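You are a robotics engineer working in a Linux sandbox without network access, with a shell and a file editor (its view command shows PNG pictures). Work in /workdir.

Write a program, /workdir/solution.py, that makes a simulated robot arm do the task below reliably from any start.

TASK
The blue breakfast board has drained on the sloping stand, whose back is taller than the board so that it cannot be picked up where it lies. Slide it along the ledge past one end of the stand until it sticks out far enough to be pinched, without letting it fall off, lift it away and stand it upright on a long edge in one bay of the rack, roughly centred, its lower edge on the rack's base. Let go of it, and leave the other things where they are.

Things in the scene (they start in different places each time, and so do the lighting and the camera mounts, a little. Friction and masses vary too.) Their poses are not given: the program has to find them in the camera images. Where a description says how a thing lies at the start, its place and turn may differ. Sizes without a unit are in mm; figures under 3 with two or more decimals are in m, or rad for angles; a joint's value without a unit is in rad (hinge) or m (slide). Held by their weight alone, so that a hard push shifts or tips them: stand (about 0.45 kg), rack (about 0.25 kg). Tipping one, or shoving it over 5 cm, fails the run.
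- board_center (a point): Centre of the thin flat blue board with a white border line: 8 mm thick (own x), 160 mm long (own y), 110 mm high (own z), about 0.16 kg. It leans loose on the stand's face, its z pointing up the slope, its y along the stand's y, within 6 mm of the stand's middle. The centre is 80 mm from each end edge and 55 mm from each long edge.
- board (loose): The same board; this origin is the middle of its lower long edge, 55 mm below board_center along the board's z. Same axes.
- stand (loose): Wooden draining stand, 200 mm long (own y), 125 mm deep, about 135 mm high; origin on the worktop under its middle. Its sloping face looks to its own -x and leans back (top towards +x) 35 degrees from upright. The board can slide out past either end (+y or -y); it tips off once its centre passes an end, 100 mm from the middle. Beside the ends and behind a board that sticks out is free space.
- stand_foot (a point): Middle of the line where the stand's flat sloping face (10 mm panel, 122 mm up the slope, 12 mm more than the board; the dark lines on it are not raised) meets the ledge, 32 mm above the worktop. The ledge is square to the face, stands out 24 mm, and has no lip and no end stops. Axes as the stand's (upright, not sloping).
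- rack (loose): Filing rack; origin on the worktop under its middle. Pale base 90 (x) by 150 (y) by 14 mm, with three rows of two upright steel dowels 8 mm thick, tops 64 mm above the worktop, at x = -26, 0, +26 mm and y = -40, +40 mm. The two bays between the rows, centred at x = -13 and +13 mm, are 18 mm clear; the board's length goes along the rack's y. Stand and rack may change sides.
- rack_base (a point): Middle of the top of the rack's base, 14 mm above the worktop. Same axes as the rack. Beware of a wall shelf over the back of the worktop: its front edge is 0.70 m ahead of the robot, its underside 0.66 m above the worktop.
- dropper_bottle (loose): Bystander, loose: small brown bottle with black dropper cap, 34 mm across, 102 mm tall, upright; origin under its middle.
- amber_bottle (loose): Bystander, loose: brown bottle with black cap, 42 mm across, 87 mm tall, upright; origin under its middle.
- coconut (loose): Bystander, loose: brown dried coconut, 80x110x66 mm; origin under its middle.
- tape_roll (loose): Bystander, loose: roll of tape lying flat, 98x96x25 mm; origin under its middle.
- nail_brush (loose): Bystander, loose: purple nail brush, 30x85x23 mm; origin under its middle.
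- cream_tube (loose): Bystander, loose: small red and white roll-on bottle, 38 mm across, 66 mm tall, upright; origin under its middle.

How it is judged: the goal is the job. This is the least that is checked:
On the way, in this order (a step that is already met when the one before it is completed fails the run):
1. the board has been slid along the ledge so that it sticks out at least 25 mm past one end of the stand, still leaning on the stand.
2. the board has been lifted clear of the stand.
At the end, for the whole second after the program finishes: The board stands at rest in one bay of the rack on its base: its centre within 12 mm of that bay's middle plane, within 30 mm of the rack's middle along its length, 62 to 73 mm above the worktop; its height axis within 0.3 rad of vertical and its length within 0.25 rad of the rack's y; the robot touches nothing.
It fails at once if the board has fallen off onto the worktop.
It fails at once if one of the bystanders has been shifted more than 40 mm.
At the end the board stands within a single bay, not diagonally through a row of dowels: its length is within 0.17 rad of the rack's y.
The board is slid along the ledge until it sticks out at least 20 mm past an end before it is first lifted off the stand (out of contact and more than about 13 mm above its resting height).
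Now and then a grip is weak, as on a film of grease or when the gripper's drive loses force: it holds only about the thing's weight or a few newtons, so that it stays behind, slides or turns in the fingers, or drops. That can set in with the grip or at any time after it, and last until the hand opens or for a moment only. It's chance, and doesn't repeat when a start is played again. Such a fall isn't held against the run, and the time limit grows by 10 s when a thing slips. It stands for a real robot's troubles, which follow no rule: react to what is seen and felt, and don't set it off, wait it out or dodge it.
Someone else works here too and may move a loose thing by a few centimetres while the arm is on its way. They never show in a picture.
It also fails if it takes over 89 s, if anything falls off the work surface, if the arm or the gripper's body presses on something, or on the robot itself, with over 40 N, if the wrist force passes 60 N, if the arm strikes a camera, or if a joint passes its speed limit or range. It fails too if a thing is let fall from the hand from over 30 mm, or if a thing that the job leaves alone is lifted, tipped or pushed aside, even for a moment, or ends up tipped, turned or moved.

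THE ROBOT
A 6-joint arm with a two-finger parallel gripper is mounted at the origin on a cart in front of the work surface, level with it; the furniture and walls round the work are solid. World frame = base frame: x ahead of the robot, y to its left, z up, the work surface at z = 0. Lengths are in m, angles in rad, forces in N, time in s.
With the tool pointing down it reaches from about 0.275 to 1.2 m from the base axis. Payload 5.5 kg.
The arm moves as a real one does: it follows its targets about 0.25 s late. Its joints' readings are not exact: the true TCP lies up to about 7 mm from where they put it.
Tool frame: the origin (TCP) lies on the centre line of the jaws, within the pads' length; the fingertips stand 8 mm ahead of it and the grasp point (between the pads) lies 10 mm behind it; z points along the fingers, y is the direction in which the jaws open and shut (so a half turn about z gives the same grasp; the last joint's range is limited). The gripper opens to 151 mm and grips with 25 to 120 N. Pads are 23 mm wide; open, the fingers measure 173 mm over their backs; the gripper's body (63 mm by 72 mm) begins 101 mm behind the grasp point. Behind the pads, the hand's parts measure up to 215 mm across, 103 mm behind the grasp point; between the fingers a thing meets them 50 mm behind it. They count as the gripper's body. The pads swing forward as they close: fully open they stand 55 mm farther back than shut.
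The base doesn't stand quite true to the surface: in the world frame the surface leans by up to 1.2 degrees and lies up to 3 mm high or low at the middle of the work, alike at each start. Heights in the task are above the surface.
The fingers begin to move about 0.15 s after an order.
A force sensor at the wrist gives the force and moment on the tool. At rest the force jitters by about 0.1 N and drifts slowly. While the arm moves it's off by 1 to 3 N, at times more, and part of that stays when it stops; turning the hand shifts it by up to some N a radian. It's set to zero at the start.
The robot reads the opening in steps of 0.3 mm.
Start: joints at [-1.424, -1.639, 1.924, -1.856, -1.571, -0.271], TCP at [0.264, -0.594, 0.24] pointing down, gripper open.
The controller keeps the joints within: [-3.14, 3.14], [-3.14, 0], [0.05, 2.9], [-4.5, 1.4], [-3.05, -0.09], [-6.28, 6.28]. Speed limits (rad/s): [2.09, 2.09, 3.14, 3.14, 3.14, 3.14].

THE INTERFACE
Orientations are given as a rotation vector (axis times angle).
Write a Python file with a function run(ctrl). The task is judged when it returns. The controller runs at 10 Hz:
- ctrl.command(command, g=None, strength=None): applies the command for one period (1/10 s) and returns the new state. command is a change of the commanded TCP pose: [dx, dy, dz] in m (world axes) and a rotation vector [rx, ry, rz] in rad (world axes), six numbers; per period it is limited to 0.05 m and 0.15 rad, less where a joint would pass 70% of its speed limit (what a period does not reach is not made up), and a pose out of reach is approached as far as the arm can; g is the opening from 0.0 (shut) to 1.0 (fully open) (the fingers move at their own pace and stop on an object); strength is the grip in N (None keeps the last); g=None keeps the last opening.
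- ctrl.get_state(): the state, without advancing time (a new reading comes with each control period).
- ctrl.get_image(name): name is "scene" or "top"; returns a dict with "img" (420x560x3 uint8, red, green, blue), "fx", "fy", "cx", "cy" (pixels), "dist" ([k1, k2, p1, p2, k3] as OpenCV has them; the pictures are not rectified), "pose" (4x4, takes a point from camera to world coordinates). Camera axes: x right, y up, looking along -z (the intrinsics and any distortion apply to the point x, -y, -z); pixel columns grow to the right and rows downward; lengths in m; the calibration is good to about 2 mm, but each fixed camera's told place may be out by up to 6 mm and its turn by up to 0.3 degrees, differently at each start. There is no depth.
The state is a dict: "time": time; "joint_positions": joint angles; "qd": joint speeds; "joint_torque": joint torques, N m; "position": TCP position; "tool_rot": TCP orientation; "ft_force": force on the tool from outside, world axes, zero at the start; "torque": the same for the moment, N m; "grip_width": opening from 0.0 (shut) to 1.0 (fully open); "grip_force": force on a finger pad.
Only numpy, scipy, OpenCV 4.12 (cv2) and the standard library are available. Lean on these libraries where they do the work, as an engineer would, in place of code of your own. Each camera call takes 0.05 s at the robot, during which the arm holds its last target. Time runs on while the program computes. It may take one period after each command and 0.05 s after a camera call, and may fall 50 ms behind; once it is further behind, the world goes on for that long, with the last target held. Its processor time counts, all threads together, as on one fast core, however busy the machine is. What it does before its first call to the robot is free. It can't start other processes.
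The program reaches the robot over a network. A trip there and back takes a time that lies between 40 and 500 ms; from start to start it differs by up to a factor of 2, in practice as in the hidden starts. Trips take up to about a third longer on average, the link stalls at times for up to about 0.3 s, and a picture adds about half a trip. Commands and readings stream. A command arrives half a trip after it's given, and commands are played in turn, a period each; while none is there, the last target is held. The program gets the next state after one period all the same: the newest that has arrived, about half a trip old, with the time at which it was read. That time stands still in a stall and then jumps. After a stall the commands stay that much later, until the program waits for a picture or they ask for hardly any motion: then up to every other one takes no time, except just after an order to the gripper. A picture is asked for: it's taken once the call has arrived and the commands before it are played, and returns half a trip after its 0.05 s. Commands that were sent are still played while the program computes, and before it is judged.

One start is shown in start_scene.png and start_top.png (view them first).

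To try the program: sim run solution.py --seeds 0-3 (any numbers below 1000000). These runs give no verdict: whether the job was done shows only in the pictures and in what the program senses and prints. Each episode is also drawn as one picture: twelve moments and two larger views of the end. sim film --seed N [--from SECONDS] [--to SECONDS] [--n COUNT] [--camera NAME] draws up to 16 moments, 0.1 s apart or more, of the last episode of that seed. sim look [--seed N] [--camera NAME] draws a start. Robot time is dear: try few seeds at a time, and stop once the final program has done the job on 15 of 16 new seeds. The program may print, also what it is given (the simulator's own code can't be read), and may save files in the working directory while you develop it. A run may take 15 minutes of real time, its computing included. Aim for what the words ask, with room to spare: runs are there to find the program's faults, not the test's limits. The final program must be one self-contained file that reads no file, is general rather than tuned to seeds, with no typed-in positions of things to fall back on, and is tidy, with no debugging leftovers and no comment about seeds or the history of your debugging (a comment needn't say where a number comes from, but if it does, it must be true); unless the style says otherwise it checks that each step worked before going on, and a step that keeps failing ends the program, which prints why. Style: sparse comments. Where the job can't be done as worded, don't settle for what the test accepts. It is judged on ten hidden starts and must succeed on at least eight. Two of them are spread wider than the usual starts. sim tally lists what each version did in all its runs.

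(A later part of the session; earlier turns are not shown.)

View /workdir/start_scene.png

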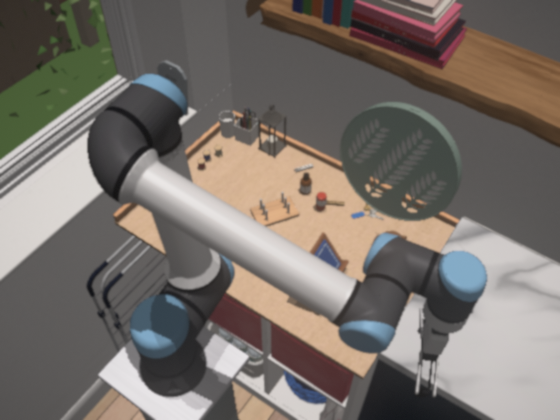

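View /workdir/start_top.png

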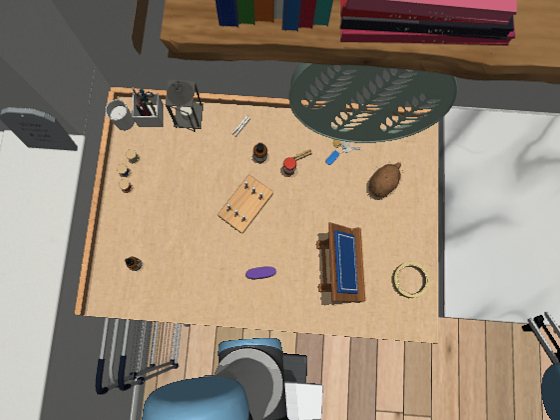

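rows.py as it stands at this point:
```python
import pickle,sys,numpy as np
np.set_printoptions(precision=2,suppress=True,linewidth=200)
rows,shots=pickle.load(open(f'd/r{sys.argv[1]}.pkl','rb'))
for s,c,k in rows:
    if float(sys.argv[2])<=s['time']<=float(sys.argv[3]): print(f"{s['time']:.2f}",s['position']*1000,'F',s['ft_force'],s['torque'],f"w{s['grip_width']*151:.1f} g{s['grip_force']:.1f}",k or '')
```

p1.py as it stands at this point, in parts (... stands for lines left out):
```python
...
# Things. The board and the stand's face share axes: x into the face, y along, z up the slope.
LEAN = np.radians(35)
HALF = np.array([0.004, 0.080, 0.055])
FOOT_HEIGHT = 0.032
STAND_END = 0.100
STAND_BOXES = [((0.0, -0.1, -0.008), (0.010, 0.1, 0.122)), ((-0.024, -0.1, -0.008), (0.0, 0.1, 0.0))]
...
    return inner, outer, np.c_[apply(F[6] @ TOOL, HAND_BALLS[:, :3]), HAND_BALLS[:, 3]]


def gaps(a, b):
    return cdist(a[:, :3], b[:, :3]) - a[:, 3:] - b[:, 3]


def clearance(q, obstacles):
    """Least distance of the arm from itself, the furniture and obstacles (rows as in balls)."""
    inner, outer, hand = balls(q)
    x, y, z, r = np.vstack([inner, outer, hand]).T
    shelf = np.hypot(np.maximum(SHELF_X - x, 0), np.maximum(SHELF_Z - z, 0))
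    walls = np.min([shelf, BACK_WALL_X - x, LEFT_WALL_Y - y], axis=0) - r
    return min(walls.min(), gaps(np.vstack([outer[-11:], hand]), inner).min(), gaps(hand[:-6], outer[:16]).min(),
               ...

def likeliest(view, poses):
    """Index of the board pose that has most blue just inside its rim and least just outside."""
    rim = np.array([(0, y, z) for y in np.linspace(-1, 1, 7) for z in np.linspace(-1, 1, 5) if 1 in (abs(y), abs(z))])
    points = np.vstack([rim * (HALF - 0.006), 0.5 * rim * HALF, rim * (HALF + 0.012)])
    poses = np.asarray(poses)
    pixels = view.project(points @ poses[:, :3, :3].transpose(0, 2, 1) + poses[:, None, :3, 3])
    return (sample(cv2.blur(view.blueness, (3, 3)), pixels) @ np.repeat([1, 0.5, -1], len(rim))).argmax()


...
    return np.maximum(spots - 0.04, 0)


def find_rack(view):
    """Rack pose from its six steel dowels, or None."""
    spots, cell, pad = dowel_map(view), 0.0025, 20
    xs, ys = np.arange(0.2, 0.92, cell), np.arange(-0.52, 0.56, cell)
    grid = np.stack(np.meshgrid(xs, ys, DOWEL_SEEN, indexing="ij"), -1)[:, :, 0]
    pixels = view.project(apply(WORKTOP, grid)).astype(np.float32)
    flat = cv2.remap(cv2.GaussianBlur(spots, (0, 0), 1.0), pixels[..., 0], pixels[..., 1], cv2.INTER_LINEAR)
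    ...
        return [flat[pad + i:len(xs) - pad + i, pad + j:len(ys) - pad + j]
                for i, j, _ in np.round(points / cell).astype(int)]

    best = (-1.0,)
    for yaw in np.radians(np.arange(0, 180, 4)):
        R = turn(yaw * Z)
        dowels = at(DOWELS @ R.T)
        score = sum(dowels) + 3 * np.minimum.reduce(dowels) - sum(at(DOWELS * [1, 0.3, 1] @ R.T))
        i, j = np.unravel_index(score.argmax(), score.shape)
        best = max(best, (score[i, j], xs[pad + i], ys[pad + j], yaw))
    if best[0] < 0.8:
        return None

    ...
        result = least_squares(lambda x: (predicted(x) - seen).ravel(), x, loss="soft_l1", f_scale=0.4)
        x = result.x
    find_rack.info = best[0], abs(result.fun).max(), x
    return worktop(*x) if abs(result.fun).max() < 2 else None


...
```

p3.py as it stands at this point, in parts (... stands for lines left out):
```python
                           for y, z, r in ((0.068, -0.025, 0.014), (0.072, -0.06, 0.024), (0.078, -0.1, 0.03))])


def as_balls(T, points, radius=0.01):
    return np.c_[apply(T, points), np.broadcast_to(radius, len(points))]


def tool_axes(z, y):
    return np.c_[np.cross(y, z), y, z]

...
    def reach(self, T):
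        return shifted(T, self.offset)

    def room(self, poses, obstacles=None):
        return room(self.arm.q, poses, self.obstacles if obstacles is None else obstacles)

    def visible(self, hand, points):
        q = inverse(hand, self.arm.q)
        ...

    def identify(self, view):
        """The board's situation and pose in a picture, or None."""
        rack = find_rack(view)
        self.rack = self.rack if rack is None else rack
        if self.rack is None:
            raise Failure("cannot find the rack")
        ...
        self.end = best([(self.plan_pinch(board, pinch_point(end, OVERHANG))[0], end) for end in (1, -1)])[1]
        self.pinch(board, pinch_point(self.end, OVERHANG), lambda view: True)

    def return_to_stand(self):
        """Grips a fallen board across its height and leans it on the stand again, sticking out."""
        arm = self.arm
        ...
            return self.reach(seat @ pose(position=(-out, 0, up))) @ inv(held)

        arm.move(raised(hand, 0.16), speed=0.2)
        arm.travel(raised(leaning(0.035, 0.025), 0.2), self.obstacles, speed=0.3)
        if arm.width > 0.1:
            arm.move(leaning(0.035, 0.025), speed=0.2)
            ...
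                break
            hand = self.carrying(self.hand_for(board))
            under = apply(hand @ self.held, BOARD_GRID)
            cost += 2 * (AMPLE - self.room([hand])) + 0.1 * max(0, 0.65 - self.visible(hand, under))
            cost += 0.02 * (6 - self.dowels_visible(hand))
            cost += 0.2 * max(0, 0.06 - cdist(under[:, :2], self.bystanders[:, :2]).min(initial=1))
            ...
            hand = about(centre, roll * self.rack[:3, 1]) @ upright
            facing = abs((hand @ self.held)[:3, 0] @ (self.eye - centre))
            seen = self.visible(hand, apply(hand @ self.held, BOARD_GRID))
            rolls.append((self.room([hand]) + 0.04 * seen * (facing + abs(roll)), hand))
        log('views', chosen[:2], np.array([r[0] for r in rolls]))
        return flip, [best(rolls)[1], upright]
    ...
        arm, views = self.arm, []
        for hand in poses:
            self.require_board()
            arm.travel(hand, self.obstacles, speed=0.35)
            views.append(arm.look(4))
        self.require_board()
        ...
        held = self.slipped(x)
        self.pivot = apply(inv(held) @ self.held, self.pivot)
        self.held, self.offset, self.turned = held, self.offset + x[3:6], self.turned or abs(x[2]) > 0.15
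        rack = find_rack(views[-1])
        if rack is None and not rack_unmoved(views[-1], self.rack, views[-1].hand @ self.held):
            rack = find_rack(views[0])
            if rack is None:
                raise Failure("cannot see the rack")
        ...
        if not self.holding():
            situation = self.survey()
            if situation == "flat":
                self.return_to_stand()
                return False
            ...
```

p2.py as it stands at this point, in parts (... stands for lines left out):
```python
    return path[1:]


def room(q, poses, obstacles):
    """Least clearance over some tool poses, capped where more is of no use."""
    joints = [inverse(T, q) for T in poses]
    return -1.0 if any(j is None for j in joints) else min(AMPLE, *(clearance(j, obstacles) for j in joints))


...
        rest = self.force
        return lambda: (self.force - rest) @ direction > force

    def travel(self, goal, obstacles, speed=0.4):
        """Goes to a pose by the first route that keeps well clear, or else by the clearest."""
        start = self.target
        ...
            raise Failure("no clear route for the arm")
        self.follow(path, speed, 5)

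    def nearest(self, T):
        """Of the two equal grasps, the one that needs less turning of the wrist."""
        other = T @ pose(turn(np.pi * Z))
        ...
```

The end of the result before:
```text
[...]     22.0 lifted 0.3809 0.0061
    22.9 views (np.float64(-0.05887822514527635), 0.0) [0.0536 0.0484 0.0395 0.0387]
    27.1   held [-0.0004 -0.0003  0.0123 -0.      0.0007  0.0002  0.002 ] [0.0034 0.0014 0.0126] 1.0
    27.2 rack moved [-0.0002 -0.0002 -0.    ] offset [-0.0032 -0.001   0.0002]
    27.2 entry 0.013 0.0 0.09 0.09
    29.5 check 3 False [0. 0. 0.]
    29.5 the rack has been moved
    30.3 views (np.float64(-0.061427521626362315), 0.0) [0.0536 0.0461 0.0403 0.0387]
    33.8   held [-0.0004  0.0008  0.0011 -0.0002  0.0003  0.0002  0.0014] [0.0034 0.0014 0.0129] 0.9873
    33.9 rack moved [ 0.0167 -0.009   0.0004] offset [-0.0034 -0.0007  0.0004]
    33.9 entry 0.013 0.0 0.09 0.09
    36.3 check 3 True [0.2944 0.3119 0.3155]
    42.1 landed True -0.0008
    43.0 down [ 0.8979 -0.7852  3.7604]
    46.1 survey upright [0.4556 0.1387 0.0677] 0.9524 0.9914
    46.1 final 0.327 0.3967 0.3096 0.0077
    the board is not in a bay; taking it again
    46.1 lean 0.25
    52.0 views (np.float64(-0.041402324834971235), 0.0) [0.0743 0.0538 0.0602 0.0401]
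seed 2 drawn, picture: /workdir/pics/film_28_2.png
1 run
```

```bash
cd /workdir; python3 rows.py 2 51.5 55; cat > t7.py <<'E'
exec(open('p1.py').read()+open('p2.py').read()+open('p3.py').read())
import pickle
np.set_printoptions(precision=3,suppress=True,linewidth=160)
rows,shots=pickle.load(open('d/r2.pkl','rb'))
for t,n,d,q in shots:
    v=View(d,q); r=find_rack(v); print(t, r is not None, find_rack.info)
E
python3 t7.py
```

View /workdir/pics/film_28_2.png

```text
51.52 [400.13 155.53 101.65] F [ 0.08  0.12 -2.8 ] [ 0.45  1.02 -0.01] w6.1 g49.9 
51.62 [400.16 155.72 113.42] F [-0.94 -0.27 -1.63] [ 0.44  1.   -0.01] w6.1 g49.9 
51.71 [400.13 155.9  124.02] F [-0.05 -0.8  -1.24] [ 0.44  1.   -0.01] w6.1 g49.9 
51.81 [399.98 156.11 137.11] F [ 0.45  1.72 -2.33] [ 0.44  1.01 -0.  ] w6.1 g49.9 
51.92 [399.8  156.32 151.61] F [-0.44  0.28 -0.27] [ 0.44  1.   -0.01] w6.1 g49.9 
52.02 [399.57 156.54 165.07] F [ 0.75  0.35 -1.17] [ 0.44  1.   -0.01] w6.1 g49.9 
52.10 [399.38 156.72 176.33] F [ 1.57 -0.46 -1.16] [ 0.44  1.   -0.01] w6.1 g49.9 
52.21 [399.13 156.91 190.31] F [ 0.79  0.09 -0.95] [ 0.43  0.97 -0.  ] w6.1 g49.9 
52.33 [398.8  157.07 202.05] F [-0.91 -0.3  -1.94] [ 0.47  0.99 -0.01] w6.1 g49.9 
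52.42 [399.29 156.35 208.66] F [-0.79  0.57 -2.49] [0.53 1.05 0.01] w6.1 g49.9 
52.51 [401.43 154.02 211.88] F [-0.47  0.86 -1.31] [0.54 1.09 0.02] w6.1 g49.9 
52.61 [407.04 148.28 214.  ] F [-1.38  0.91 -0.67] [0.55 1.14 0.02] w6.1 g49.9 
52.72 [417.67 137.72 215.14] F [-2.44  0.4  -1.58] [0.52 1.19 0.03] w6.1 g49.9 
52.82 [432.06 123.35 216.03] F [-1.41  0.04 -0.81] [0.45 1.22 0.03] w6.1 g49.9 
52.89 [445.48 109.65 216.83] F [-1.22  0.75 -1.02] [0.33 1.23 0.02] w6.1 g49.9 
53.02 [472.73  80.91 218.71] F [ 1.65 -0.4  -3.1 ] [0.12 1.28 0.  ] w6.1 g49.8 
53.10 [489.13  63.15 220.09] F [ 2.03 -0.16 -2.34] [ 0.02  1.33 -0.  ] w6.1 g49.8 
53.22 [515.29  34.19 222.6 ] F [-0.81  0.83 -0.36] [-0.13  1.43 -0.01] w6.1 g49.8 
53.31 [536.04  10.76 224.78] F [-1.01  0.02 -1.32] [-0.25  1.5  -0.03] w6.1 g49.8 
53.38 [553.06  -8.69 226.7 ] F [-0.01 -0.98 -0.51] [-0.33  1.57 -0.02] w6.1 g49.8 
53.52 [583.25 -43.61 230.13] F [-0.3  -0.43 -2.57] [-0.49  1.68 -0.03] w6.1 g49.8 
53.61 [603.96 -67.75 232.47] F [-1.36  1.45 -3.06] [-0.57  1.76 -0.04] w6.1 g49.8 
53.70 [624.64 -91.94 234.76] F [ 0.88 -0.91 -1.26] [-0.68  1.84 -0.03] w6.1 g49.8 
53.80 [ 647.19 -118.3   237.14] F [ 1.31  1.47 -2.56] [-0.78  1.9  -0.04] w6.1 g49.8 
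53.92 [ 673.5  -149.1   239.84] F [ 0.18  1.14 -1.95] [-0.92  1.99 -0.03] w6.1 g49.8 
54.02 [ 697.91 -177.64  242.13] F [ 0.25  0.31 -1.44] [-1.05  2.03 -0.07] w6.1 g49.8 
0.2833 True (np.float32(2.381176), np.float64(0.14436911390953355), array([0.436, 0.133, 1.224]))
2.8583 True (np.float32(2.381176), np.float64(0.16081399740318147), array([0.436, 0.133, 1.223]))
4.075 True (np.float32(2.381176), np.float64(0.15367039634116963), array([0.436, 0.133, 1.224]))
8.9583 True (np.float32(2.381176), np.float64(0.16106198957049855), array([0.436, 0.134, 1.223]))
15.225 True (np.float32(2.381176), np.float64(0.159443407183403), array([0.436, 0.133, 1.224]))
17.9583 True (np.float32(2.381176), np.float64(0.16695868356418941), array([0.436, 0.133, 1.224]))
22.0 True (np.float32(2.381176), np.float64(0.15153083157036917), array([0.436, 0.133, 1.223]))
25.2917 True (np.float32(2.381176), np.float64(0.26115043680295), array([0.436, 0.133, 1.231]))
27.0583 True (np.float32(2.381176), np.float64(0.1813657238248254), array([0.436, 0.133, 1.229]))
29.4917 True (np.float32(2.1508946), np.float64(0.9895496517148104), array([0.396, 0.003, 1.625]))
32.05 True (np.float32(2.381176), np.float64(0.21395124380140373), array([0.452, 0.124, 1.23 ]))
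33.8167 True (np.float32(2.381176), np.float64(0.34155600580172063), array([0.452, 0.124, 1.23 ]))
36.3417 True (np.float32(1.9113363), np.float64(1.8570235771778698), array([ 0.847, -0.197,  1.554]))
46.025 True (np.float32(1.9126859), np.float64(1.880814827362613), array([ 0.847, -0.197,  1.551]))
48.3 False (np.float32(1.9201771), np.float64(2.012196885422668), array([ 0.847, -0.197,  1.552]))
```

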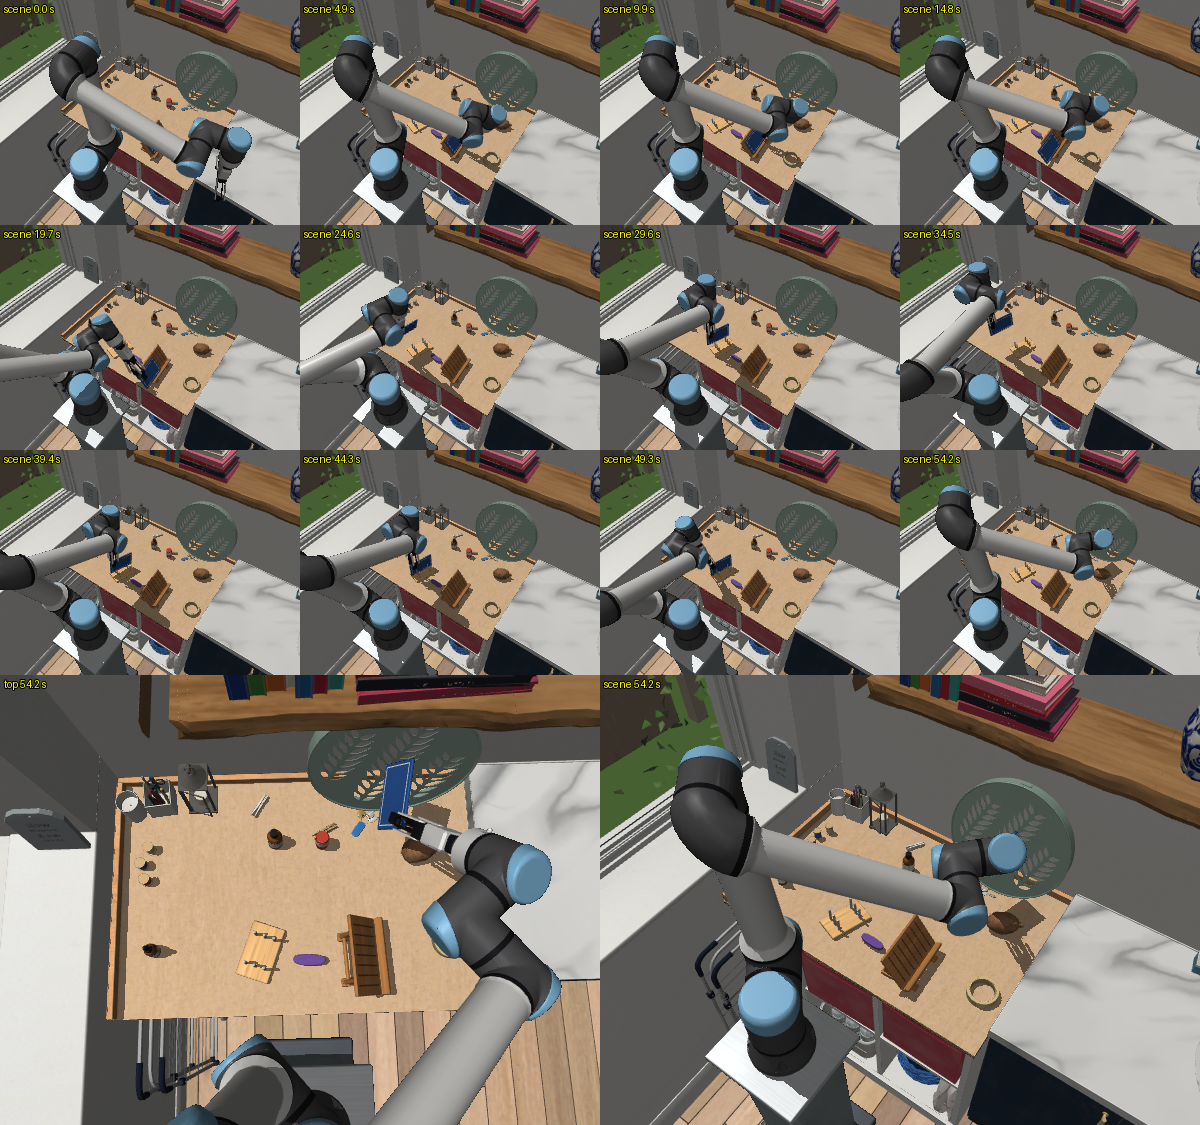

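```bash
cd /workdir; python3 - <<'E'
s=open('p1.py').read()
s=s.replace('''def find_rack(view):
    """Rack pose from its six steel dowels, or None."""
    spots, cell, pad = dowel_map(view), 0.0025, 20
    xs, ys = np.arange(0.2, 0.92, cell), np.arange(-0.52, 0.56, cell)
''','''def find_rack(view, last=None):
    """Rack pose from its six steel dowels, or None; looks only near the last pose if there is one."""
    spots, cell, pad = dowel_map(view), 0.0025, 20
    low, high = ((0.22, -0.5), (0.84, 0.55)) if last is None else (last[:2, 3] - 0.15, last[:2, 3] + 0.15)
    xs, ys = (np.arange(a, b, cell) for a, b in zip(low, high))
''')
s=s.replace("- sum(at(DOWELS * [1, 0.3, 1] @ R.T))","- sum(at(bare @ R.T))")
s=s.replace("    best = (-1.0,)\n","    bare = np.vstack([DOWELS * [1, 0.4, 1], [(-0.02, 0, 0), (0.02, 0, 0)]])\n    best = (-1.0,)\n")
s=s.replace("if best[0] < 0.8:","if best[0] < 1.7:")
s=s.replace("    return worktop(*x) if abs(result.fun).max() < 2 else None","    rack = worktop(*x)\n    return None if abs(result.fun).max() > 0.7 or view.hidden(apply(rack, DOWELS + DOWEL_SEEN * Z)).sum() > 1 else rack")
s=s.replace('''def clearance(q, obstacles):
    """Least distance of the arm from itself, the furniture and obstacles (rows as in balls)."""
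    inner, outer, hand = balls(q)
    x, y, z, r = np.vstack([inner, outer, hand]).T
''','''def clearance(q, obstacles, load=None):
    """Least distance of the arm and a held board from the arm, the furniture and obstacles (as balls)."""
    inner, outer, hand = balls(q)
    if load is not None:
        hand = np.vstack([as_balls(forward(q) @ load, BOARD_RIM, 0.005), hand])
    x, y, z, r = np.vstack([inner, outer, hand]).T
''')
s=s.replace('''def gaps(a, b):''','''def as_balls(T, points, radius=0.01):
    return np.c_[apply(T, points), np.broadcast_to(radius, len(points))]


def gaps(a, b):''')
s=s.replace("FOOT_HEIGHT = 0.032","BOARD_RIM = HALF * [(0, y, z) for y in np.linspace(-1, 1, 7) for z in np.linspace(-1, 1, 5) if 1 in (abs(y), abs(z))]\nFOOT_HEIGHT = 0.032")
s=s.replace('''    rim = np.array([(0, y, z) for y in np.linspace(-1, 1, 7) for z in np.linspace(-1, 1, 5) if 1 in (abs(y), abs(z))])
    points = np.vstack([rim * (HALF - 0.006), 0.5 * rim * HALF, rim * (HALF + 0.012)])
''','''    points = np.vstack([BOARD_RIM * (1 - 0.006 / HALF), 0.5 * BOARD_RIM, BOARD_RIM * (1 + 0.012 / HALF)])
''').replace("[1, 0.5, -1], len(rim))","[1, 0.5, -1], len(BOARD_RIM))")
open('p1.py','w').write(s)

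s=open('p2.py').read()
s=s.replace('''def room(q, poses, obstacles):''','''def room(q, poses, obstacles, load=None):''').replace("clearance(j, obstacles) for j","clearance(j, obstacles, load) for j")
a=s.index('    def travel('); b=s.index('    def nearest(')
s=s[:a]+'''    def travel(self, goal, obstacles, load=None, speed=0.4):
        """Goes to a pose by the first route that keeps well clear, or else by the clearest."""
        first, last = (room(self.q, [T], obstacles, load) - 0.005 for T in (self.target, goal))
        tried = []
        for path in routes(self.q, goal):
            shares = np.linspace(0, 1, len(path) + 1)[1:]
            wanted = np.minimum(0.02, np.minimum(first + 0.1 * shares, last + 0.1 * (1 - shares)))
            tried.append((min(clearance(q, obstacles, load) - w for q, w in zip(path[::2], wanted[::2])), path))
            if tried[-1][0] >= 0:
                break
        spare, path = max(tried, key=lambda route: route[0], default=(-1, None))
        log('   route', len(tried), first, last, spare) if spare < 0 or len(tried) > 1 else None
        if spare < -0.03:
            raise Failure("no clear route for the arm")
        self.follow(path, speed, 5)

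'''+s[b:]
s=s.replace('''def room(q,''','''def routes(q, goal):
    """Joint paths to a pose: straight or bowed, the hand turning directly or as a swing of the joints would."""
    start, end = forward(q), inverse(goal, q)
    if end is None:
        return
    shift, spin = goal[:3, 3] - start[:3, 3], rotvec(goal[:3, :3] @ start[:3, :3].T)
    shares = np.linspace(0, 1, int(max(np.linalg.norm(shift) / 0.025, abs(end - q).max() / 0.1)) + 3)[1:]
    turnings = [[turn(share * spin) @ start[:3, :3] for share in shares]]
    for twist in (0, -2 * np.pi * np.sign(end[5] - q[5]))[:1 + (abs(end[5] - q[5]) > 1.8)]:
        turnings.append([forward(q + share * (end + twist * np.eye(6)[5] - q))[:3, :3] for share in shares])
    for out, up in ((0, 0), (0, 0.05), (0.07, 0), (-0.07, 0), (0, -0.03), (-0.07, 0.08), (0.07, 0.05), (0, 0.11),
                    (0.15, 0), (-0.14, 0.03)):
        places = start[:3, 3] + np.outer(shares, shift) + np.outer(np.sin(np.pi * shares), (out, 0, up))
        for turning in turnings:
            path = [q]
            for R, place in zip(turning, places):
                path.append(inverse(pose(R, place), path[-1]))
                if path[-1] is None or abs(path[-1] - path[-2]).max() > 0.5:
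                    break
            else:
                yield path[1:]


def room(q,''')
open('p2.py','w').write(s)

s=open('p3.py').read()
s=s.replace('''def as_balls(T, points, radius=0.01):
    return np.c_[apply(T, points), np.broadcast_to(radius, len(points))]


''','')
s=s.replace('''    def room(self, poses, obstacles=None):
        return room(self.arm.q, poses, self.obstacles if obstacles is None else obstacles)
''','''    def room(self, poses, obstacles=None, load=None):
        return room(self.arm.q, poses, self.obstacles if obstacles is None else obstacles, load)

    def travel(self, goal, load=None, speed=0.4):
        self.arm.travel(goal, np.vstack([self.obstacles, as_balls(self.face, STAND_GRID)]), load, speed)
''')
s=s.replace("arm.travel(hand, self.obstacles, speed=0.35)","self.travel(hand, self.held, 0.35)")
s=s.replace("arm.travel(raised(leaning(0.035, 0.025), 0.2), self.obstacles, speed=0.3)","self.travel(raised(leaning(0.035, 0.025), 0.21), held, 0.3)")
import re
s=re.sub(r"arm\.travel\((.*), self\.obstacles\)",r"self.travel(\1)",s)
s=s.replace("cost += 2 * (AMPLE - self.room([hand]))","cost += 2 * (AMPLE - self.room([hand], load=self.held))").replace("rolls.append((self.room([hand]) +","rolls.append((self.room([hand], load=self.held) +")
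s=s.replace("rack = find_rack(view)\n","rack = find_rack(view, self.rack)\n").replace("find_rack(views[-1])","find_rack(views[-1], self.rack)").replace("find_rack(views[0])","find_rack(views[0], self.rack)")
open('p3.py','w').write(s)
E
sed -i 's/r=find_rack(v);/find_rack.info=None;r=find_rack(v);/' t7.py; python3 t7.py | cut -c1-110; python3 t3.py | head -16 | cut -c1-60
cat > kinsim.py <<'E'
import sys,time
exec(open('p1.py').read()+open('p2.py').read()+open('p3.py').read())
np.set_printoptions(precision=3,suppress=True,linewidth=180)
MODE=sys.argv[3] if len(sys.argv)>3 else ''
notes=[]
def log(*a): notes.append((round(C.t,1),)+a)
Q0=np.array([-1.424,-1.639,1.924,-1.856,-1.571,-0.271])
class Ctrl:
    def __init__(s): s.q=Q0.copy(); s.T=forward(s.q); s.t=0; s.g=1; s.w=1; s.tq=np.zeros(3); s.minc=1; s.at=0; s.vmax=0; s.gf=0
    def get_state(s): return dict(time=s.t,joint_positions=s.q,qd=np.zeros(6),ft_force=np.zeros(3),torque=s.tq.copy(),grip_width=s.w,grip_force=s.gf)
    def command(s,c,g=None,strength=None):
        assert np.linalg.norm(c[:3])<=0.05 and np.linalg.norm(c[3:])<=0.15,c
        s.T=pose(turn(c[3:])@s.T[:3,:3],s.T[:3,3]+c[:3]); q=inverse(s.T,s.q); s.t+=.1
        s.vmax=max(s.vmax,(abs(q-s.q)*10/Q_SPEED).max()); s.q=q
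        if g is not None:
            f=sys._getframe(3).f_code.co_name; s.w=g; s.gf=0
            if g==0 and f=='pinch': s.w=.006/STROKE; s.gf=50
            if g==0 and f=='return_to_stand': s.w=.108/STROKE; s.gf=50
        if np.any(c) and round(s.t*10)%2:
            cl=clearance(q,W['by'],J.held if J.holding() else None)
            if cl<s.minc: s.minc,s.at=cl,s.t
        return s.get_state()
class V:
    eye=np.array([.305,.04,1.36])
    def __init__(s,q): s.arm=np.vstack(balls(q)); s.hand=forward(q)
    def hidden(s,p): return hidden(p,s.eye,s.arm)
def look(s,wait=2): s.dwell(wait+3); s.ctrl.tq=s.ctrl.tq+.3; s.state=s.ctrl.get_state(); return V(s.q)
Arm.look=look
def find_rack(v,last=None): return None if v.hidden(apply(W['rack'],DOWELS+.042*Z)).sum()>1 else W['rack']
def find_on_stand(v,face=None,slid=0.):
    h=v.hidden(apply(seated(W['face'],slid),BOARD_GRID)).mean(); W['hid']=max(W['hid'],h*(h<.6 or sys._getframe(2).f_code.co_name!='<lambda>'))
    return None if W.get('flat') is not None else (W['face'],slid)
find_on_stand.info=0
def find_resting(v,r): b=W.pop('flat'); return b
find_resting.info=0
def find_bystanders(*a): return W['by']
def find_upright(v,g): W['fin']=v.hidden(apply(g,BOARD_GRID)).mean(); return g
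def rack_unmoved(*a): return True
rack_unmoved.info=0
def fit(*a): return np.zeros(3),0,0
def touch(s): s.arm.dwell(40); s.start_gap=.006
Job.touch_board=touch
def fh(s,views,guess=(0,0,0),spread=0):
    x=np.zeros(7)
    if len(views)==2:
        W['seen']=[round(1-v.hidden(apply(v.hand@s.held,BOARD_GRID)).mean(),2) for v in views]
        if MODE=='turn' and not s.turned: x[2]=max(.2,1.1-s.tilt())
        if MODE=='flat' and 'dropped' not in W:
            W['dropped']=1; C.w=0; s.arm.step(); p=(views[0].hand@s.held)[:2,3]
            for _ in range(200):
                b=worktop(*(p+rng.normal(0,.07,2)),rng.uniform(0,6.3))@FLAT
                if .33<b[0,3]<.72 and -.38<b[1,3]<.42 and gaps(as_balls(b,BOARD_GRID),np.vstack([W['by'],as_balls(W['face'],STAND_GRID),as_balls(W['rack'],DOWELS)])).min()>.02: break
            W['flat']=b; raise Failure('drop')
    return 1,x,np.ones(7)*.01
Job.fit_held=fh
_init=Job.__init__
def init(s,c):
    global J; J=s; _init(s,c)
Job.__init__=init
pr=print
def print(*a): notes.append(a)
T=[]
for seed in range(int(sys.argv[1]),int(sys.argv[2])):
    rng=np.random.default_rng(seed)
    while True:
        sx,sy=rng.uniform(.41,.67),rng.uniform(-.35,.26); rx,ry=rng.uniform(.39,.66),rng.uniform(-.33,.3)
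        face=worktop(sx,sy,np.pi/2+rng.uniform(-.08,.6))@FACE; rack=worktop(rx,ry,rng.uniform(.55,1.35))
        P=np.array([(.76,.13),(.73,-.02),(.70,-.3),(.39,.37)])+rng.uniform(-.04,.04,(4,2))
        by=np.array([(x,y,z,r) for (x,y),r,h in zip(P,(.025,.023,.05,.022),(.08,.08,.05,.08)) for z in (.03,h)])
        if np.hypot(sx-rx,sy+.04-ry)>.22 and abs(sy+.04-ry)>.18 and gaps(by,np.vstack([as_balls(face,STAND_GRID),as_balls(rack,DOWELS*1.8+.02*Z)])).min()>.015: break
    W=dict(face=face,rack=rack,by=by,hid=0); notes.clear(); C=Ctrl(); t=time.time()
    main(C)
    ok='done' in str(notes[-1]); g=lambda k:[n[2:] for n in notes if len(n)>1 and n[1]==k]
    sight=[int(c[0]) for c in g('check')]; fails=[str(n[1]) for n in notes if len(n)>1 and isinstance(n[1],Failure) and str(n[1])!='drop']
    T.append((ok,C.t,C.minc,C.vmax,time.time()-t,min(sight or [0])<2))
    if not ok or fails or C.minc<0.005 or min(sight)<2 or min(W['seen'])<.4 or W['hid']>.4 or W['fin']>.3 or C.vmax>.68:
        pr(seed,ok,f'stand {sx:.2f} {sy:.2f} rack {rx:.2f} {ry:.2f} t {C.t:.0f} clear {C.minc:.3f}@{C.at:.1f} v {C.vmax:.2f}','end',J.end,'lean',g('lean'),'sight',sight,np.array(W.get('seen')),round(W['hid'],2),W.get('fin'),np.array(g('entry')).ravel(),fails[:2])
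    if int(sys.argv[2])-int(sys.argv[1])==1: [pr(*n) for n in notes]
T=np.array(T);pr('mean',T.mean(0),'max',T.max(0),'min',T.min(0))
E
export OMP_NUM_THREADS=1; for i in 0 1 2 3; do python3 kinsim.py $((i*30)) $((i*30+30)) > k$i.txt 2>&1 & done; wait; cat k?.txt
```

```text
0.2833 True (np.float32(2.381176), np.float64(0.14438886009338603), array([0.436, 0.133, 1.224]))
2.8583 True (np.float32(2.381176), np.float64(0.16081427902867063), array([0.436, 0.133, 1.223]))
4.075 True (np.float32(2.381176), np.float64(0.1536742739156125), array([0.436, 0.133, 1.224]))
8.9583 True (np.float32(2.381176), np.float64(0.16106178199794385), array([0.436, 0.134, 1.223]))
15.225 True (np.float32(2.381176), np.float64(0.1594165135726371), array([0.436, 0.133, 1.224]))
17.9583 True (np.float32(2.381176), np.float64(0.16696884301433101), array([0.436, 0.133, 1.224]))
22.0 True (np.float32(2.381176), np.float64(0.15154695856853095), array([0.436, 0.133, 1.223]))
25.2917 True (np.float32(2.381176), np.float64(0.2611589454001546), array([0.436, 0.133, 1.231]))
27.0583 True (np.float32(2.381176), np.float64(0.18137088662206224), array([0.436, 0.133, 1.229]))
29.4917 False (np.float32(2.1426342), np.float64(0.9895265857978188), array([0.396, 0.003, 1.625]))
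32.05 True (np.float32(2.381176), np.float64(0.21391989436921222), array([0.452, 0.124, 1.23 ]))
33.8167 True (np.float32(2.381176), np.float64(0.3415499887061628), array([0.452, 0.124, 1.23 ]))
36.3417 False None
46.025 False (np.float32(1.8126819), np.float64(2.4755452587152718), array([0.449, 0.112, 0.927]))
48.3 True (np.float32(1.7854912), np.float64(0.6671077510398788), array([0.453, 0.125, 1.219]))
0 True stand 0.56 -0.14 rack 0.50 0.23 t 36 clear 0.050@22.5 v 0.48 end 1 lean [(0.0,)] sight [1] [0.85 0.78] 0.05 0.0 [-0.013  0.     0.09   0.09 ] []
2 True stand 0.44 -0.29 rack 0.44 0.23 t 37 clear 0.086@24.3 v 0.48 end -1 lean [(0.0,)] sight [1] [0.82 0.68] 0.08 0.0 [0.013 0.    0.09  0.09 ] []
3 True stand 0.43 -0.21 rack 0.61 0.04 t 36 clear 0.060@31.9 v 0.54 end 1 lean [(0.0,)] sight [0] [0.85 0.78] 0.05 0.0 [-0.013  0.     0.09   0.09 ] []
6 True stand 0.63 0.13 rack 0.40 -0.20 t 37 clear 0.019@9.9 v 0.45 end 1 lean [(0.0,)] sight [1] [0.82 0.72] 0.02 0.0 [-0.013  0.     0.09   0.09 ] []
7 True stand 0.42 -0.28 rack 0.65 0.08 t 37 clear 0.012@31.3 v 0.50 end -1 lean [(0.0,)] sight [0] [0.8  0.78] 0.08 0.0 [-0.013  3.142  0.09   0.09 ] []
8 True stand 0.43 0.02 rack 0.51 -0.25 t 36 clear 0.086@22.1 v 0.53 end 1 lean [(0.0,)] sight [0] [0.62 0.7 ] 0.02 0.0 [-0.013  0.     0.09   0.09 ] []
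9 True stand 0.44 0.20 rack 0.49 -0.24 t 39 clear 0.003@29.1 v 0.51 end 1 lean [(0.75,)] sight [4] [0.85 0.75] 0.15 0.0 [-0.013  3.142  0.09   0.09 ] []
10 True stand 0.50 0.06 rack 0.43 -0.17 t 36 clear 0.051@25.3 v 0.51 end 1 lean [(0.0,)] sight [1] [0.8  0.72] 0.02 0.0 [-0.013  0.     0.09   0.09 ] []
11 True stand 0.51 -0.26 rack 0.63 0.10 t 37 clear 0.033@23.5 v 0.45 end -1 lean [(0.0,)] sight [0] [0.82 0.78] 0.08 0.0 [-0.013  3.142  0.09   0.09 ] []
14 True stand 0.63 -0.13 rack 0.58 0.21 t 37 clear 0.038@10.1 v 0.38 end 1 lean [(0.0,)] sight [0] [0.78 0.78] 0.08 0.0 [-0.013  0.     0.09   0.09 ] []
15 True stand 0.59 0.15 rack 0.48 -0.30 t 39 clear 0.045@9.9 v 0.48 end 1 lean [(0.0,)] sight [1] [0.85 0.7 ] 0.05 0.0 [-0.013  3.142  0.09   0.09 ] []
16 True stand 0.59 0.04 rack 0.57 -0.33 t 37 clear 0.040@22.7 v 0.53 end 1 lean [(0.0,)] sight [1] [0.85 0.8 ] 0.02 0.0 [-0.013  3.142  0.09   0.09 ] []
18 True stand 0.51 0.09 rack 0.47 -0.28 t 37 clear 0.087@16.7 v 0.54 end 1 lean [(0.0,)] sight [1] [0.82 0.68] 0.02 0.0 [-0.013  0.     0.09   0.09 ] []
21 True stand 0.63 0.08 rack 0.45 -0.21 t 36 clear -0.002@10.3 v 0.39 end 1 lean [(0.0,)] sight [1] [0.8  0.68] 0.02 0.0 [-0.013  0.     0.09   0.09 ] []
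22 True stand 0.51 -0.23 rack 0.41 0.08 t 37 clear 0.060@17.9 v 0.52 end 1 lean [(0.0,)] sight [1] [0.7  0.65] 0.08 0.0 [0.013 0.    0.09  0.09 ] []
24 True stand 0.46 0.14 rack 0.53 -0.20 t 37 clear 0.042@25.5 v 0.53 end 1 lean [(0.0,)] sight [0] [0.85 0.7 ] 0.05 0.0 [-0.013  0.     0.09   0.09 ] []
25 True stand 0.43 -0.10 rack 0.48 0.24 t 36 clear 0.085@17.1 v 0.51 end 1 lean [(0.0,)] sight [1] [0.78 0.7 ] 0.05 0.0 [-0.013  0.     0.09   0.09 ] []
mean [ 1.    37.403  0.043  0.497  0.852  0.533] max [ 1.    39.9    0.087  0.542  1.374  1.   ] min [ 1.    35.7   -0.002  0.378  0.528  0.   ]
30 True stand 0.57 0.06 rack 0.47 -0.23 t 37 clear 0.068@15.3 v 0.43 end 1 lean [(0.0,)] sight [0] [0.8  0.65] 0.02 0.0 [-0.013  0.     0.09   0.09 ] []
31 True stand 0.57 -0.09 rack 0.56 0.21 t 37 clear 0.034@10.1 v 0.41 end 1 lean [(0.0,)] sight [1] [0.78 0.78] 0.05 0.0 [-0.013  0.     0.09   0.09 ] []
32 True stand 0.52 -0.01 rack 0.50 -0.23 t 36 clear 0.035@10.1 v 0.51 end 1 lean [(0.0,)] sight [0] [0.82 0.7 ] 0.02 0.0 [-0.013  0.     0.09   0.09 ] []
33 True stand 0.53 -0.00 rack 0.64 -0.17 t 36 clear 0.041@10.1 v 0.49 end 1 lean [(0.0,)] sight [0] [0.8  0.65] 0.02 0.0 [-0.013  0.     0.09   0.09 ] []
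34 True stand 0.50 -0.13 rack 0.47 0.29 t 36 clear 0.026@33.5 v 0.45 end 1 lean [(0.0,)] sight [0] [0.78 0.7 ] 0.05 0.0 [-0.013  0.     0.09   0.09 ] []
35 True stand 0.50 -0.07 rack 0.64 0.27 t 37 clear 0.040@25.7 v 0.52 end 1 lean [(0.0,)] sight [0] [0.8 0.8] 0.02 0.0 [-0.013  0.     0.09   0.09 ] []
38 True stand 0.54 -0.20 rack 0.58 0.07 t 37 clear 0.044@24.9 v 0.46 end -1 lean [(0.0,)] sight [0] [0.82 0.8 ] 0.08 0.0 [-0.013  0.     0.09   0.09 ] []
39 True stand 0.47 -0.06 rack 0.54 0.28 t 37 clear 0.030@19.3 v 0.48 end 1 lean [(0.0,)] sight [0] [0.78 0.65] 0.05 0.0 [-0.013  0.     0.09   0.09 ] []
41 True stand 0.53 -0.22 rack 0.44 0.02 t 36 clear 0.041@9.9 v 0.49 end 1 lean [(0.0,)] sight [0] [0.85 0.78] 0.05 0.0 [-0.013  0.     0.09   0.09 ] []
42 True stand 0.53 -0.00 rack 0.43 -0.26 t 37 clear 0.055@25.1 v 0.54 end 1 lean [(0.0,)] sight [1] [0.85 0.68] 0.02 0.0 [-0.013  0.     0.09   0.09 ] []
44 True stand 0.44 -0.19 rack 0.50 0.28 t 36 clear 0.033@22.5 v 0.50 end 1 lean [(0.0,)] sight [1] [0.85 0.62] 0.05 0.0 [-0.013  0.     0.09   0.09 ] []
46 True stand 0.60 0.12 rack 0.41 -0.26 t 38 clear 0.003@10.7 v 0.53 end 1 lean [(0.0,)] sight [2] [0.85 0.68] 0.08 0.0 [-0.013  0.     0.09   0.09 ] []
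47 True stand 0.60 0.11 rack 0.52 -0.26 t 37 clear 0.004@10.3 v 0.42 end 1 lean [(0.0,)] sight [0] [0.8  0.68] 0.02 0.0 [-0.013  0.     0.09   0.09 ] []
48 True stand 0.46 -0.14 rack 0.57 0.12 t 37 clear 0.064@25.5 v 0.53 end -1 lean [(0.0,)] sight [0] [0.82 0.8 ] 0.05 0.0 [-0.013  0.     0.09   0.09 ] []
49 True stand 0.65 -0.00 rack 0.40 -0.24 t 39 clear 0.003@8.7 v 0.53 end 1 lean [(0.0,)] sight [2] [0.85 0.82] 0.02 0.0 [-0.013  3.142  0.09   0.09 ] []
50 True stand 0.48 0.17 rack 0.53 -0.19 t 37 clear 0.057@25.7 v 0.53 end 1 lean [(0.0,)] sight [0] [0.85 0.72] 0.08 0.0 [-0.013  0.     0.09   0.09 ] []
52 True stand 0.57 0.00 rack 0.53 -0.33 t 37 clear 0.002@9.5 v 0.52 end 1 lean [(0.0,)] sight [2] [0.85 0.78] 0.02 0.0 [-0.013  0.     0.09   0.09 ] []
53 True stand 0.45 -0.01 rack 0.53 0.24 t 37 clear 0.050@36.1 v 0.54 end -1 lean [(0.0,)] sight [0] [0.78 0.72] 0.05 0.0 [-0.013  3.142  0.09   0.09 ] []
54 True stand 0.48 -0.33 rack 0.40 -0.05 t 36 clear 0.039@22.9 v 0.42 end -1 lean [(0.0,)] sight [0] [0.85 0.8 ] 0.12 0.0 [-0.013  0.     0.09   0.09 ] []
57 True stand 0.55 0.04 rack 0.41 -0.17 t 36 clear 0.041@25.3 v 0.52 end 1 lean [(0.0,)] sight [1] [0.82 0.72] 0.02 0.0 [-0.013  0.     0.09   0.09 ] []
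58 True stand 0.49 0.19 rack 0.46 -0.20 t 37 clear 0.067@16.9 v 0.50 end 1 lean [(0.0,)] sight [0] [0.78 0.68] 0.08 0.0 [-0.013  0.     0.09   0.09 ] []
mean [ 1.    36.82   0.036  0.495  0.91   0.6  ] max [ 1.    39.5    0.092  0.542  1.233  1.   ] min [ 1.    35.8    0.002  0.41   0.538  0.   ]
62 True stand 0.57 0.11 rack 0.60 -0.15 t 37 clear 0.058@10.5 v 0.51 end 1 lean [(0.0,)] sight [0] [0.85 0.68] 0.02 0.0 [-0.013  0.     0.09   0.09 ] []
63 True stand 0.56 0.26 rack 0.44 -0.01 t 38 clear 0.001@19.5 v 0.53 end 1 lean [(1.0,)] sight [3] [0.85 0.7 ] 0.18 0.0 [0.013 0.    0.09  0.09 ] []
65 True stand 0.51 0.17 rack 0.56 -0.03 t 37 clear 0.083@22.3 v 0.54 end 1 lean [(0.0,)] sight [0] [0.82 0.75] 0.08 0.0 [-0.013  0.     0.09   0.09 ] []
66 True stand 0.47 -0.07 rack 0.59 0.28 t 37 clear 0.081@25.1 v 0.53 end -1 lean [(0.0,)] sight [0] [0.78 0.78] 0.05 0.0 [-0.013  3.142  0.09   0.09 ] []
67 True stand 0.57 0.23 rack 0.50 -0.13 t 40 clear -0.050@38.1 v 0.53 end 1 lean [(1.0,)] sight [4] [0.55 0.78] 0.2 0.05 [-0.013  3.142  0.09   0.09 ] []
68 True stand 0.49 -0.35 rack 0.50 0.03 t 46 clear 0.007@44.3 v 0.52 end 1 lean [(0.75,)] sight [4] [0.82 0.75] 0 0.0 [-0.013  0.     0.09   0.09  -0.013  3.142  0.09   0.09 ] ["a pose is out of the arm's reach"]
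69 True stand 0.60 -0.19 rack 0.54 0.30 t 37 clear 0.053@33.7 v 0.48 end 1 lean [(0.0,)] sight [0] [0.75 0.65] 0.1 0.0 [-0.013  0.     0.09   0.09 ] []
70 True stand 0.56 0.07 rack 0.47 -0.29 t 37 clear 0.035@25.3 v 0.52 end 1 lean [(0.0,)] sight [1] [0.85 0.7 ] 0.02 0.0 [-0.013  0.     0.09   0.09 ] []
72 True stand 0.64 0.10 rack 0.50 -0.28 t 37 clear 0.019@10.7 v 0.54 end 1 lean [(0.0,)] sight [1] [0.85 0.7 ] 0.05 0.0 [-0.013  0.     0.09   0.09 ] []
73 True stand 0.54 -0.16 rack 0.46 0.29 t 36 clear 0.015@33.3 v 0.48 end 1 lean [(0.0,)] sight [0] [0.78 0.7 ] 0.05 0.0 [-0.013  0.     0.09   0.09 ] []
75 True stand 0.47 -0.26 rack 0.57 0.10 t 37 clear 0.030@23.7 v 0.43 end -1 lean [(0.0,)] sight [1] [0.85 0.78] 0.08 0.0 [0.013 3.142 0.09  0.09 ] []
78 True stand 0.48 -0.27 rack 0.63 0.04 t 37 clear 0.024@23.3 v 0.45 end -1 lean [(0.0,)] sight [0] [0.85 0.75] 0.1 0.0 [-0.013  3.142  0.09   0.09 ] []
79 True stand 0.45 0.00 rack 0.64 0.24 t 36 clear 0.033@18.5 v 0.52 end 1 lean [(0.0,)] sight [0] [0.85 0.72] 0.05 0.0 [-0.013  0.     0.09   0.09 ] []
81 True stand 0.52 -0.22 rack 0.64 0.05 t 36 clear 0.027@30.5 v 0.53 end 1 lean [(0.0,)] sight [0] [0.85 0.75] 0.08 0.0 [-0.013  0.     0.09   0.09 ] []
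82 True stand 0.44 -0.05 rack 0.60 -0.24 t 37 clear 0.020@32.3 v 0.52 end 1 lean [(0.0,)] sight [0] [0.85 0.62] 0.05 0.0 [-0.013  0.     0.09   0.09 ] []
83 True stand 0.55 -0.09 rack 0.56 0.23 t 37 clear 0.040@9.3 v 0.45 end 1 lean [(0.0,)] sight [1] [0.78 0.78] 0.05 0.0 [-0.013  0.     0.09   0.09 ] []
84 True stand 0.51 -0.14 rack 0.60 0.11 t 36 clear 0.077@18.1 v 0.55 end 1 lean [(0.0,)] sight [0] [0.85 0.78] 0.05 0.0 [-0.013  0.     0.09   0.09 ] []
85 True stand 0.42 0.13 rack 0.65 -0.09 t 37 clear 0.033@26.3 v 0.52 end 1 lean [(0.0,)] sight [0] [0.85 0.7 ] 0.05 0.0 [-0.013  0.     0.09   0.09 ] []
86 True stand 0.45 0.10 rack 0.49 -0.14 t 36 clear 0.056@16.5 v 0.55 end 1 lean [(0.0,)] sight [0] [0.78 0.7 ] 0.05 0.0 [-0.013  0.     0.09   0.09 ] []
87 True stand 0.56 0.13 rack 0.44 -0.03 t 36 clear 0.035@24.7 v 0.54 end 1 lean [(0.0,)] sight [0] [0.82 0.78] 0.08 0.0 [-0.013  0.     0.09   0.09 ] []
88 True stand 0.44 -0.29 rack 0.44 0.04 t 37 clear 0.056@36.3 v 0.54 end -1 lean [(0.0,)] sight [1] [0.85 0.78] 0.1 0.0 [0.013 3.142 0.09  0.09 ] []
mean [ 1.    37.253  0.041  0.517  0.998  0.6  ] max [ 1.    45.9    0.087  0.549  1.299  1.   ] min [ 1.    35.6   -0.05   0.432  0.632  0.   ]
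90 True stand 0.42 -0.24 rack 0.65 0.27 t 37 clear 0.032@26.1 v 0.47 end 1 lean [(0.0,)] sight [0] [0.78 0.78] 0.05 0.025 [-0.013  0.     0.09   0.09 ] []
91 True stand 0.57 -0.19 rack 0.64 0.27 t 37 clear 0.037@26.3 v 0.43 end 1 lean [(0.0,)] sight [0] [0.72 0.78] 0.08 0.0 [-0.013  0.     0.09   0.09 ] []
93 True stand 0.63 0.22 rack 0.45 -0.21 t 37 clear 0.036@15.7 v 0.42 end 1 lean [(0.0,)] sight [0] [0.65 0.68] 0.42 0.0 [-0.013  0.     0.09   0.09 ] []
96 True stand 0.62 -0.00 rack 0.50 -0.23 t 36 clear 0.032@10.1 v 0.48 end 1 lean [(0.0,)] sight [0] [0.8  0.72] 0.02 0.0 [-0.013  0.     0.09   0.09 ] []
97 True stand 0.59 -0.09 rack 0.53 0.29 t 36 clear 0.013@22.7 v 0.49 end 1 lean [(0.0,)] sight [0] [0.8  0.62] 0.02 0.0 [-0.013  0.     0.09   0.09 ] []
98 True stand 0.66 0.17 rack 0.41 -0.15 t 39 clear 0.004@11.3 v 0.51 end 1 lean [(0.75,)] sight [4] [0.85 0.75] 0.18 0.0 [-0.013  3.142  0.09   0.09 ] []
99 True stand 0.54 -0.01 rack 0.53 0.28 t 37 clear 0.045@10.3 v 0.51 end 1 lean [(0.0,)] sight [0] [0.72 0.68] 0.02 0.0 [-0.013  0.     0.09   0.09 ] []
102 True stand 0.45 0.01 rack 0.61 -0.14 t 36 clear 0.054@24.3 v 0.55 end 1 lean [(0.0,)] sight [0] [0.8  0.68] 0.02 0.0 [-0.013  0.     0.09   0.09 ] []
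106 True stand 0.49 -0.32 rack 0.58 -0.08 t 39 clear -0.121@36.9 v 0.44 end 1 lean [(1.0,)] sight [6] [0.45 0.78] 0 0.0 [-0.013  3.142  0.09   0.09 ] []
107 True stand 0.60 0.25 rack 0.47 -0.13 t 40 clear -0.034@37.9 v 0.54 end 1 lean [(1.0,)] sight [4] [0.7  0.78] 0.25 0.0 [-0.013  3.142  0.09   0.09 ] []
108 True stand 0.59 0.03 rack 0.64 0.30 t 37 clear 0.015@10.5 v 0.50 end 1 lean [(0.0,)] sight [0] [0.72 0.68] 0.02 0.0 [-0.013  0.     0.09   0.09 ] []
109 True stand 0.55 0.16 rack 0.59 -0.12 t 37 clear 0.039@24.1 v 0.51 end 1 lean [(0.0,)] sight [0] [0.78 0.7 ] 0.08 0.0 [-0.013  0.     0.09   0.09 ] []
110 True stand 0.60 0.23 rack 0.48 -0.19 t 40 clear -0.036@37.9 v 0.51 end 1 lean [(1.0,)] sight [4] [0.72 0.78] 0.18 0.025 [-0.013  3.142  0.09   0.09 ] []
111 True stand 0.45 -0.25 rack 0.53 0.08 t 37 clear 0.085@19.1 v 0.47 end -1 lean [(0.0,)] sight [1] [0.82 0.78] 0.08 0.0 [-0.013  3.142  0.09   0.09 ] []
112 True stand 0.67 0.25 rack 0.60 -0.17 t 38 clear 0.013@27.5 v 0.55 end 1 lean [(0.25,)] sight [6] [0.85 0.75] 0.5 0.0 [-0.013  3.142  0.09   0.09 ] []
113 True stand 0.43 -0.26 rack 0.43 0.05 t 36 clear 0.054@35.3 v 0.51 end -1 lean [(0.0,)] sight [0] [0.82 0.8 ] 0.08 0.0 [-0.013  0.     0.09   0.09 ] []
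116 True stand 0.53 -0.16 rack 0.66 0.11 t 36 clear 0.023@25.9 v 0.52 end 1 lean [(0.0,)] sight [0] [0.85 0.78] 0.05 0.0 [-0.013  0.     0.09   0.09 ] []
117 True stand 0.64 0.17 rack 0.57 -0.13 t 37 clear 0.028@10.5 v 0.45 end 1 lean [(0.0,)] sight [0] [0.8  0.72] 0.08 0.0 [-0.013  0.     0.09   0.09 ] []
mean [ 1.    37.383  0.027  0.501  0.98   0.433] max [ 1.    39.6    0.098  0.549  1.262  1.   ] min [ 1.    35.9   -0.121  0.417  0.71   0.   ]
Traceback (most recent call last):
  File "/workdir/t3.py", line 16, in <module>
    x,e,sh=fit(fm,mk,(.01,.01,.1),(2,2))
           ~~~^^^^^^^^^^^^^^^^^^^^^^^^^^
TypeError: fit() takes from 2 to 3 positional arguments but 4 were given
```

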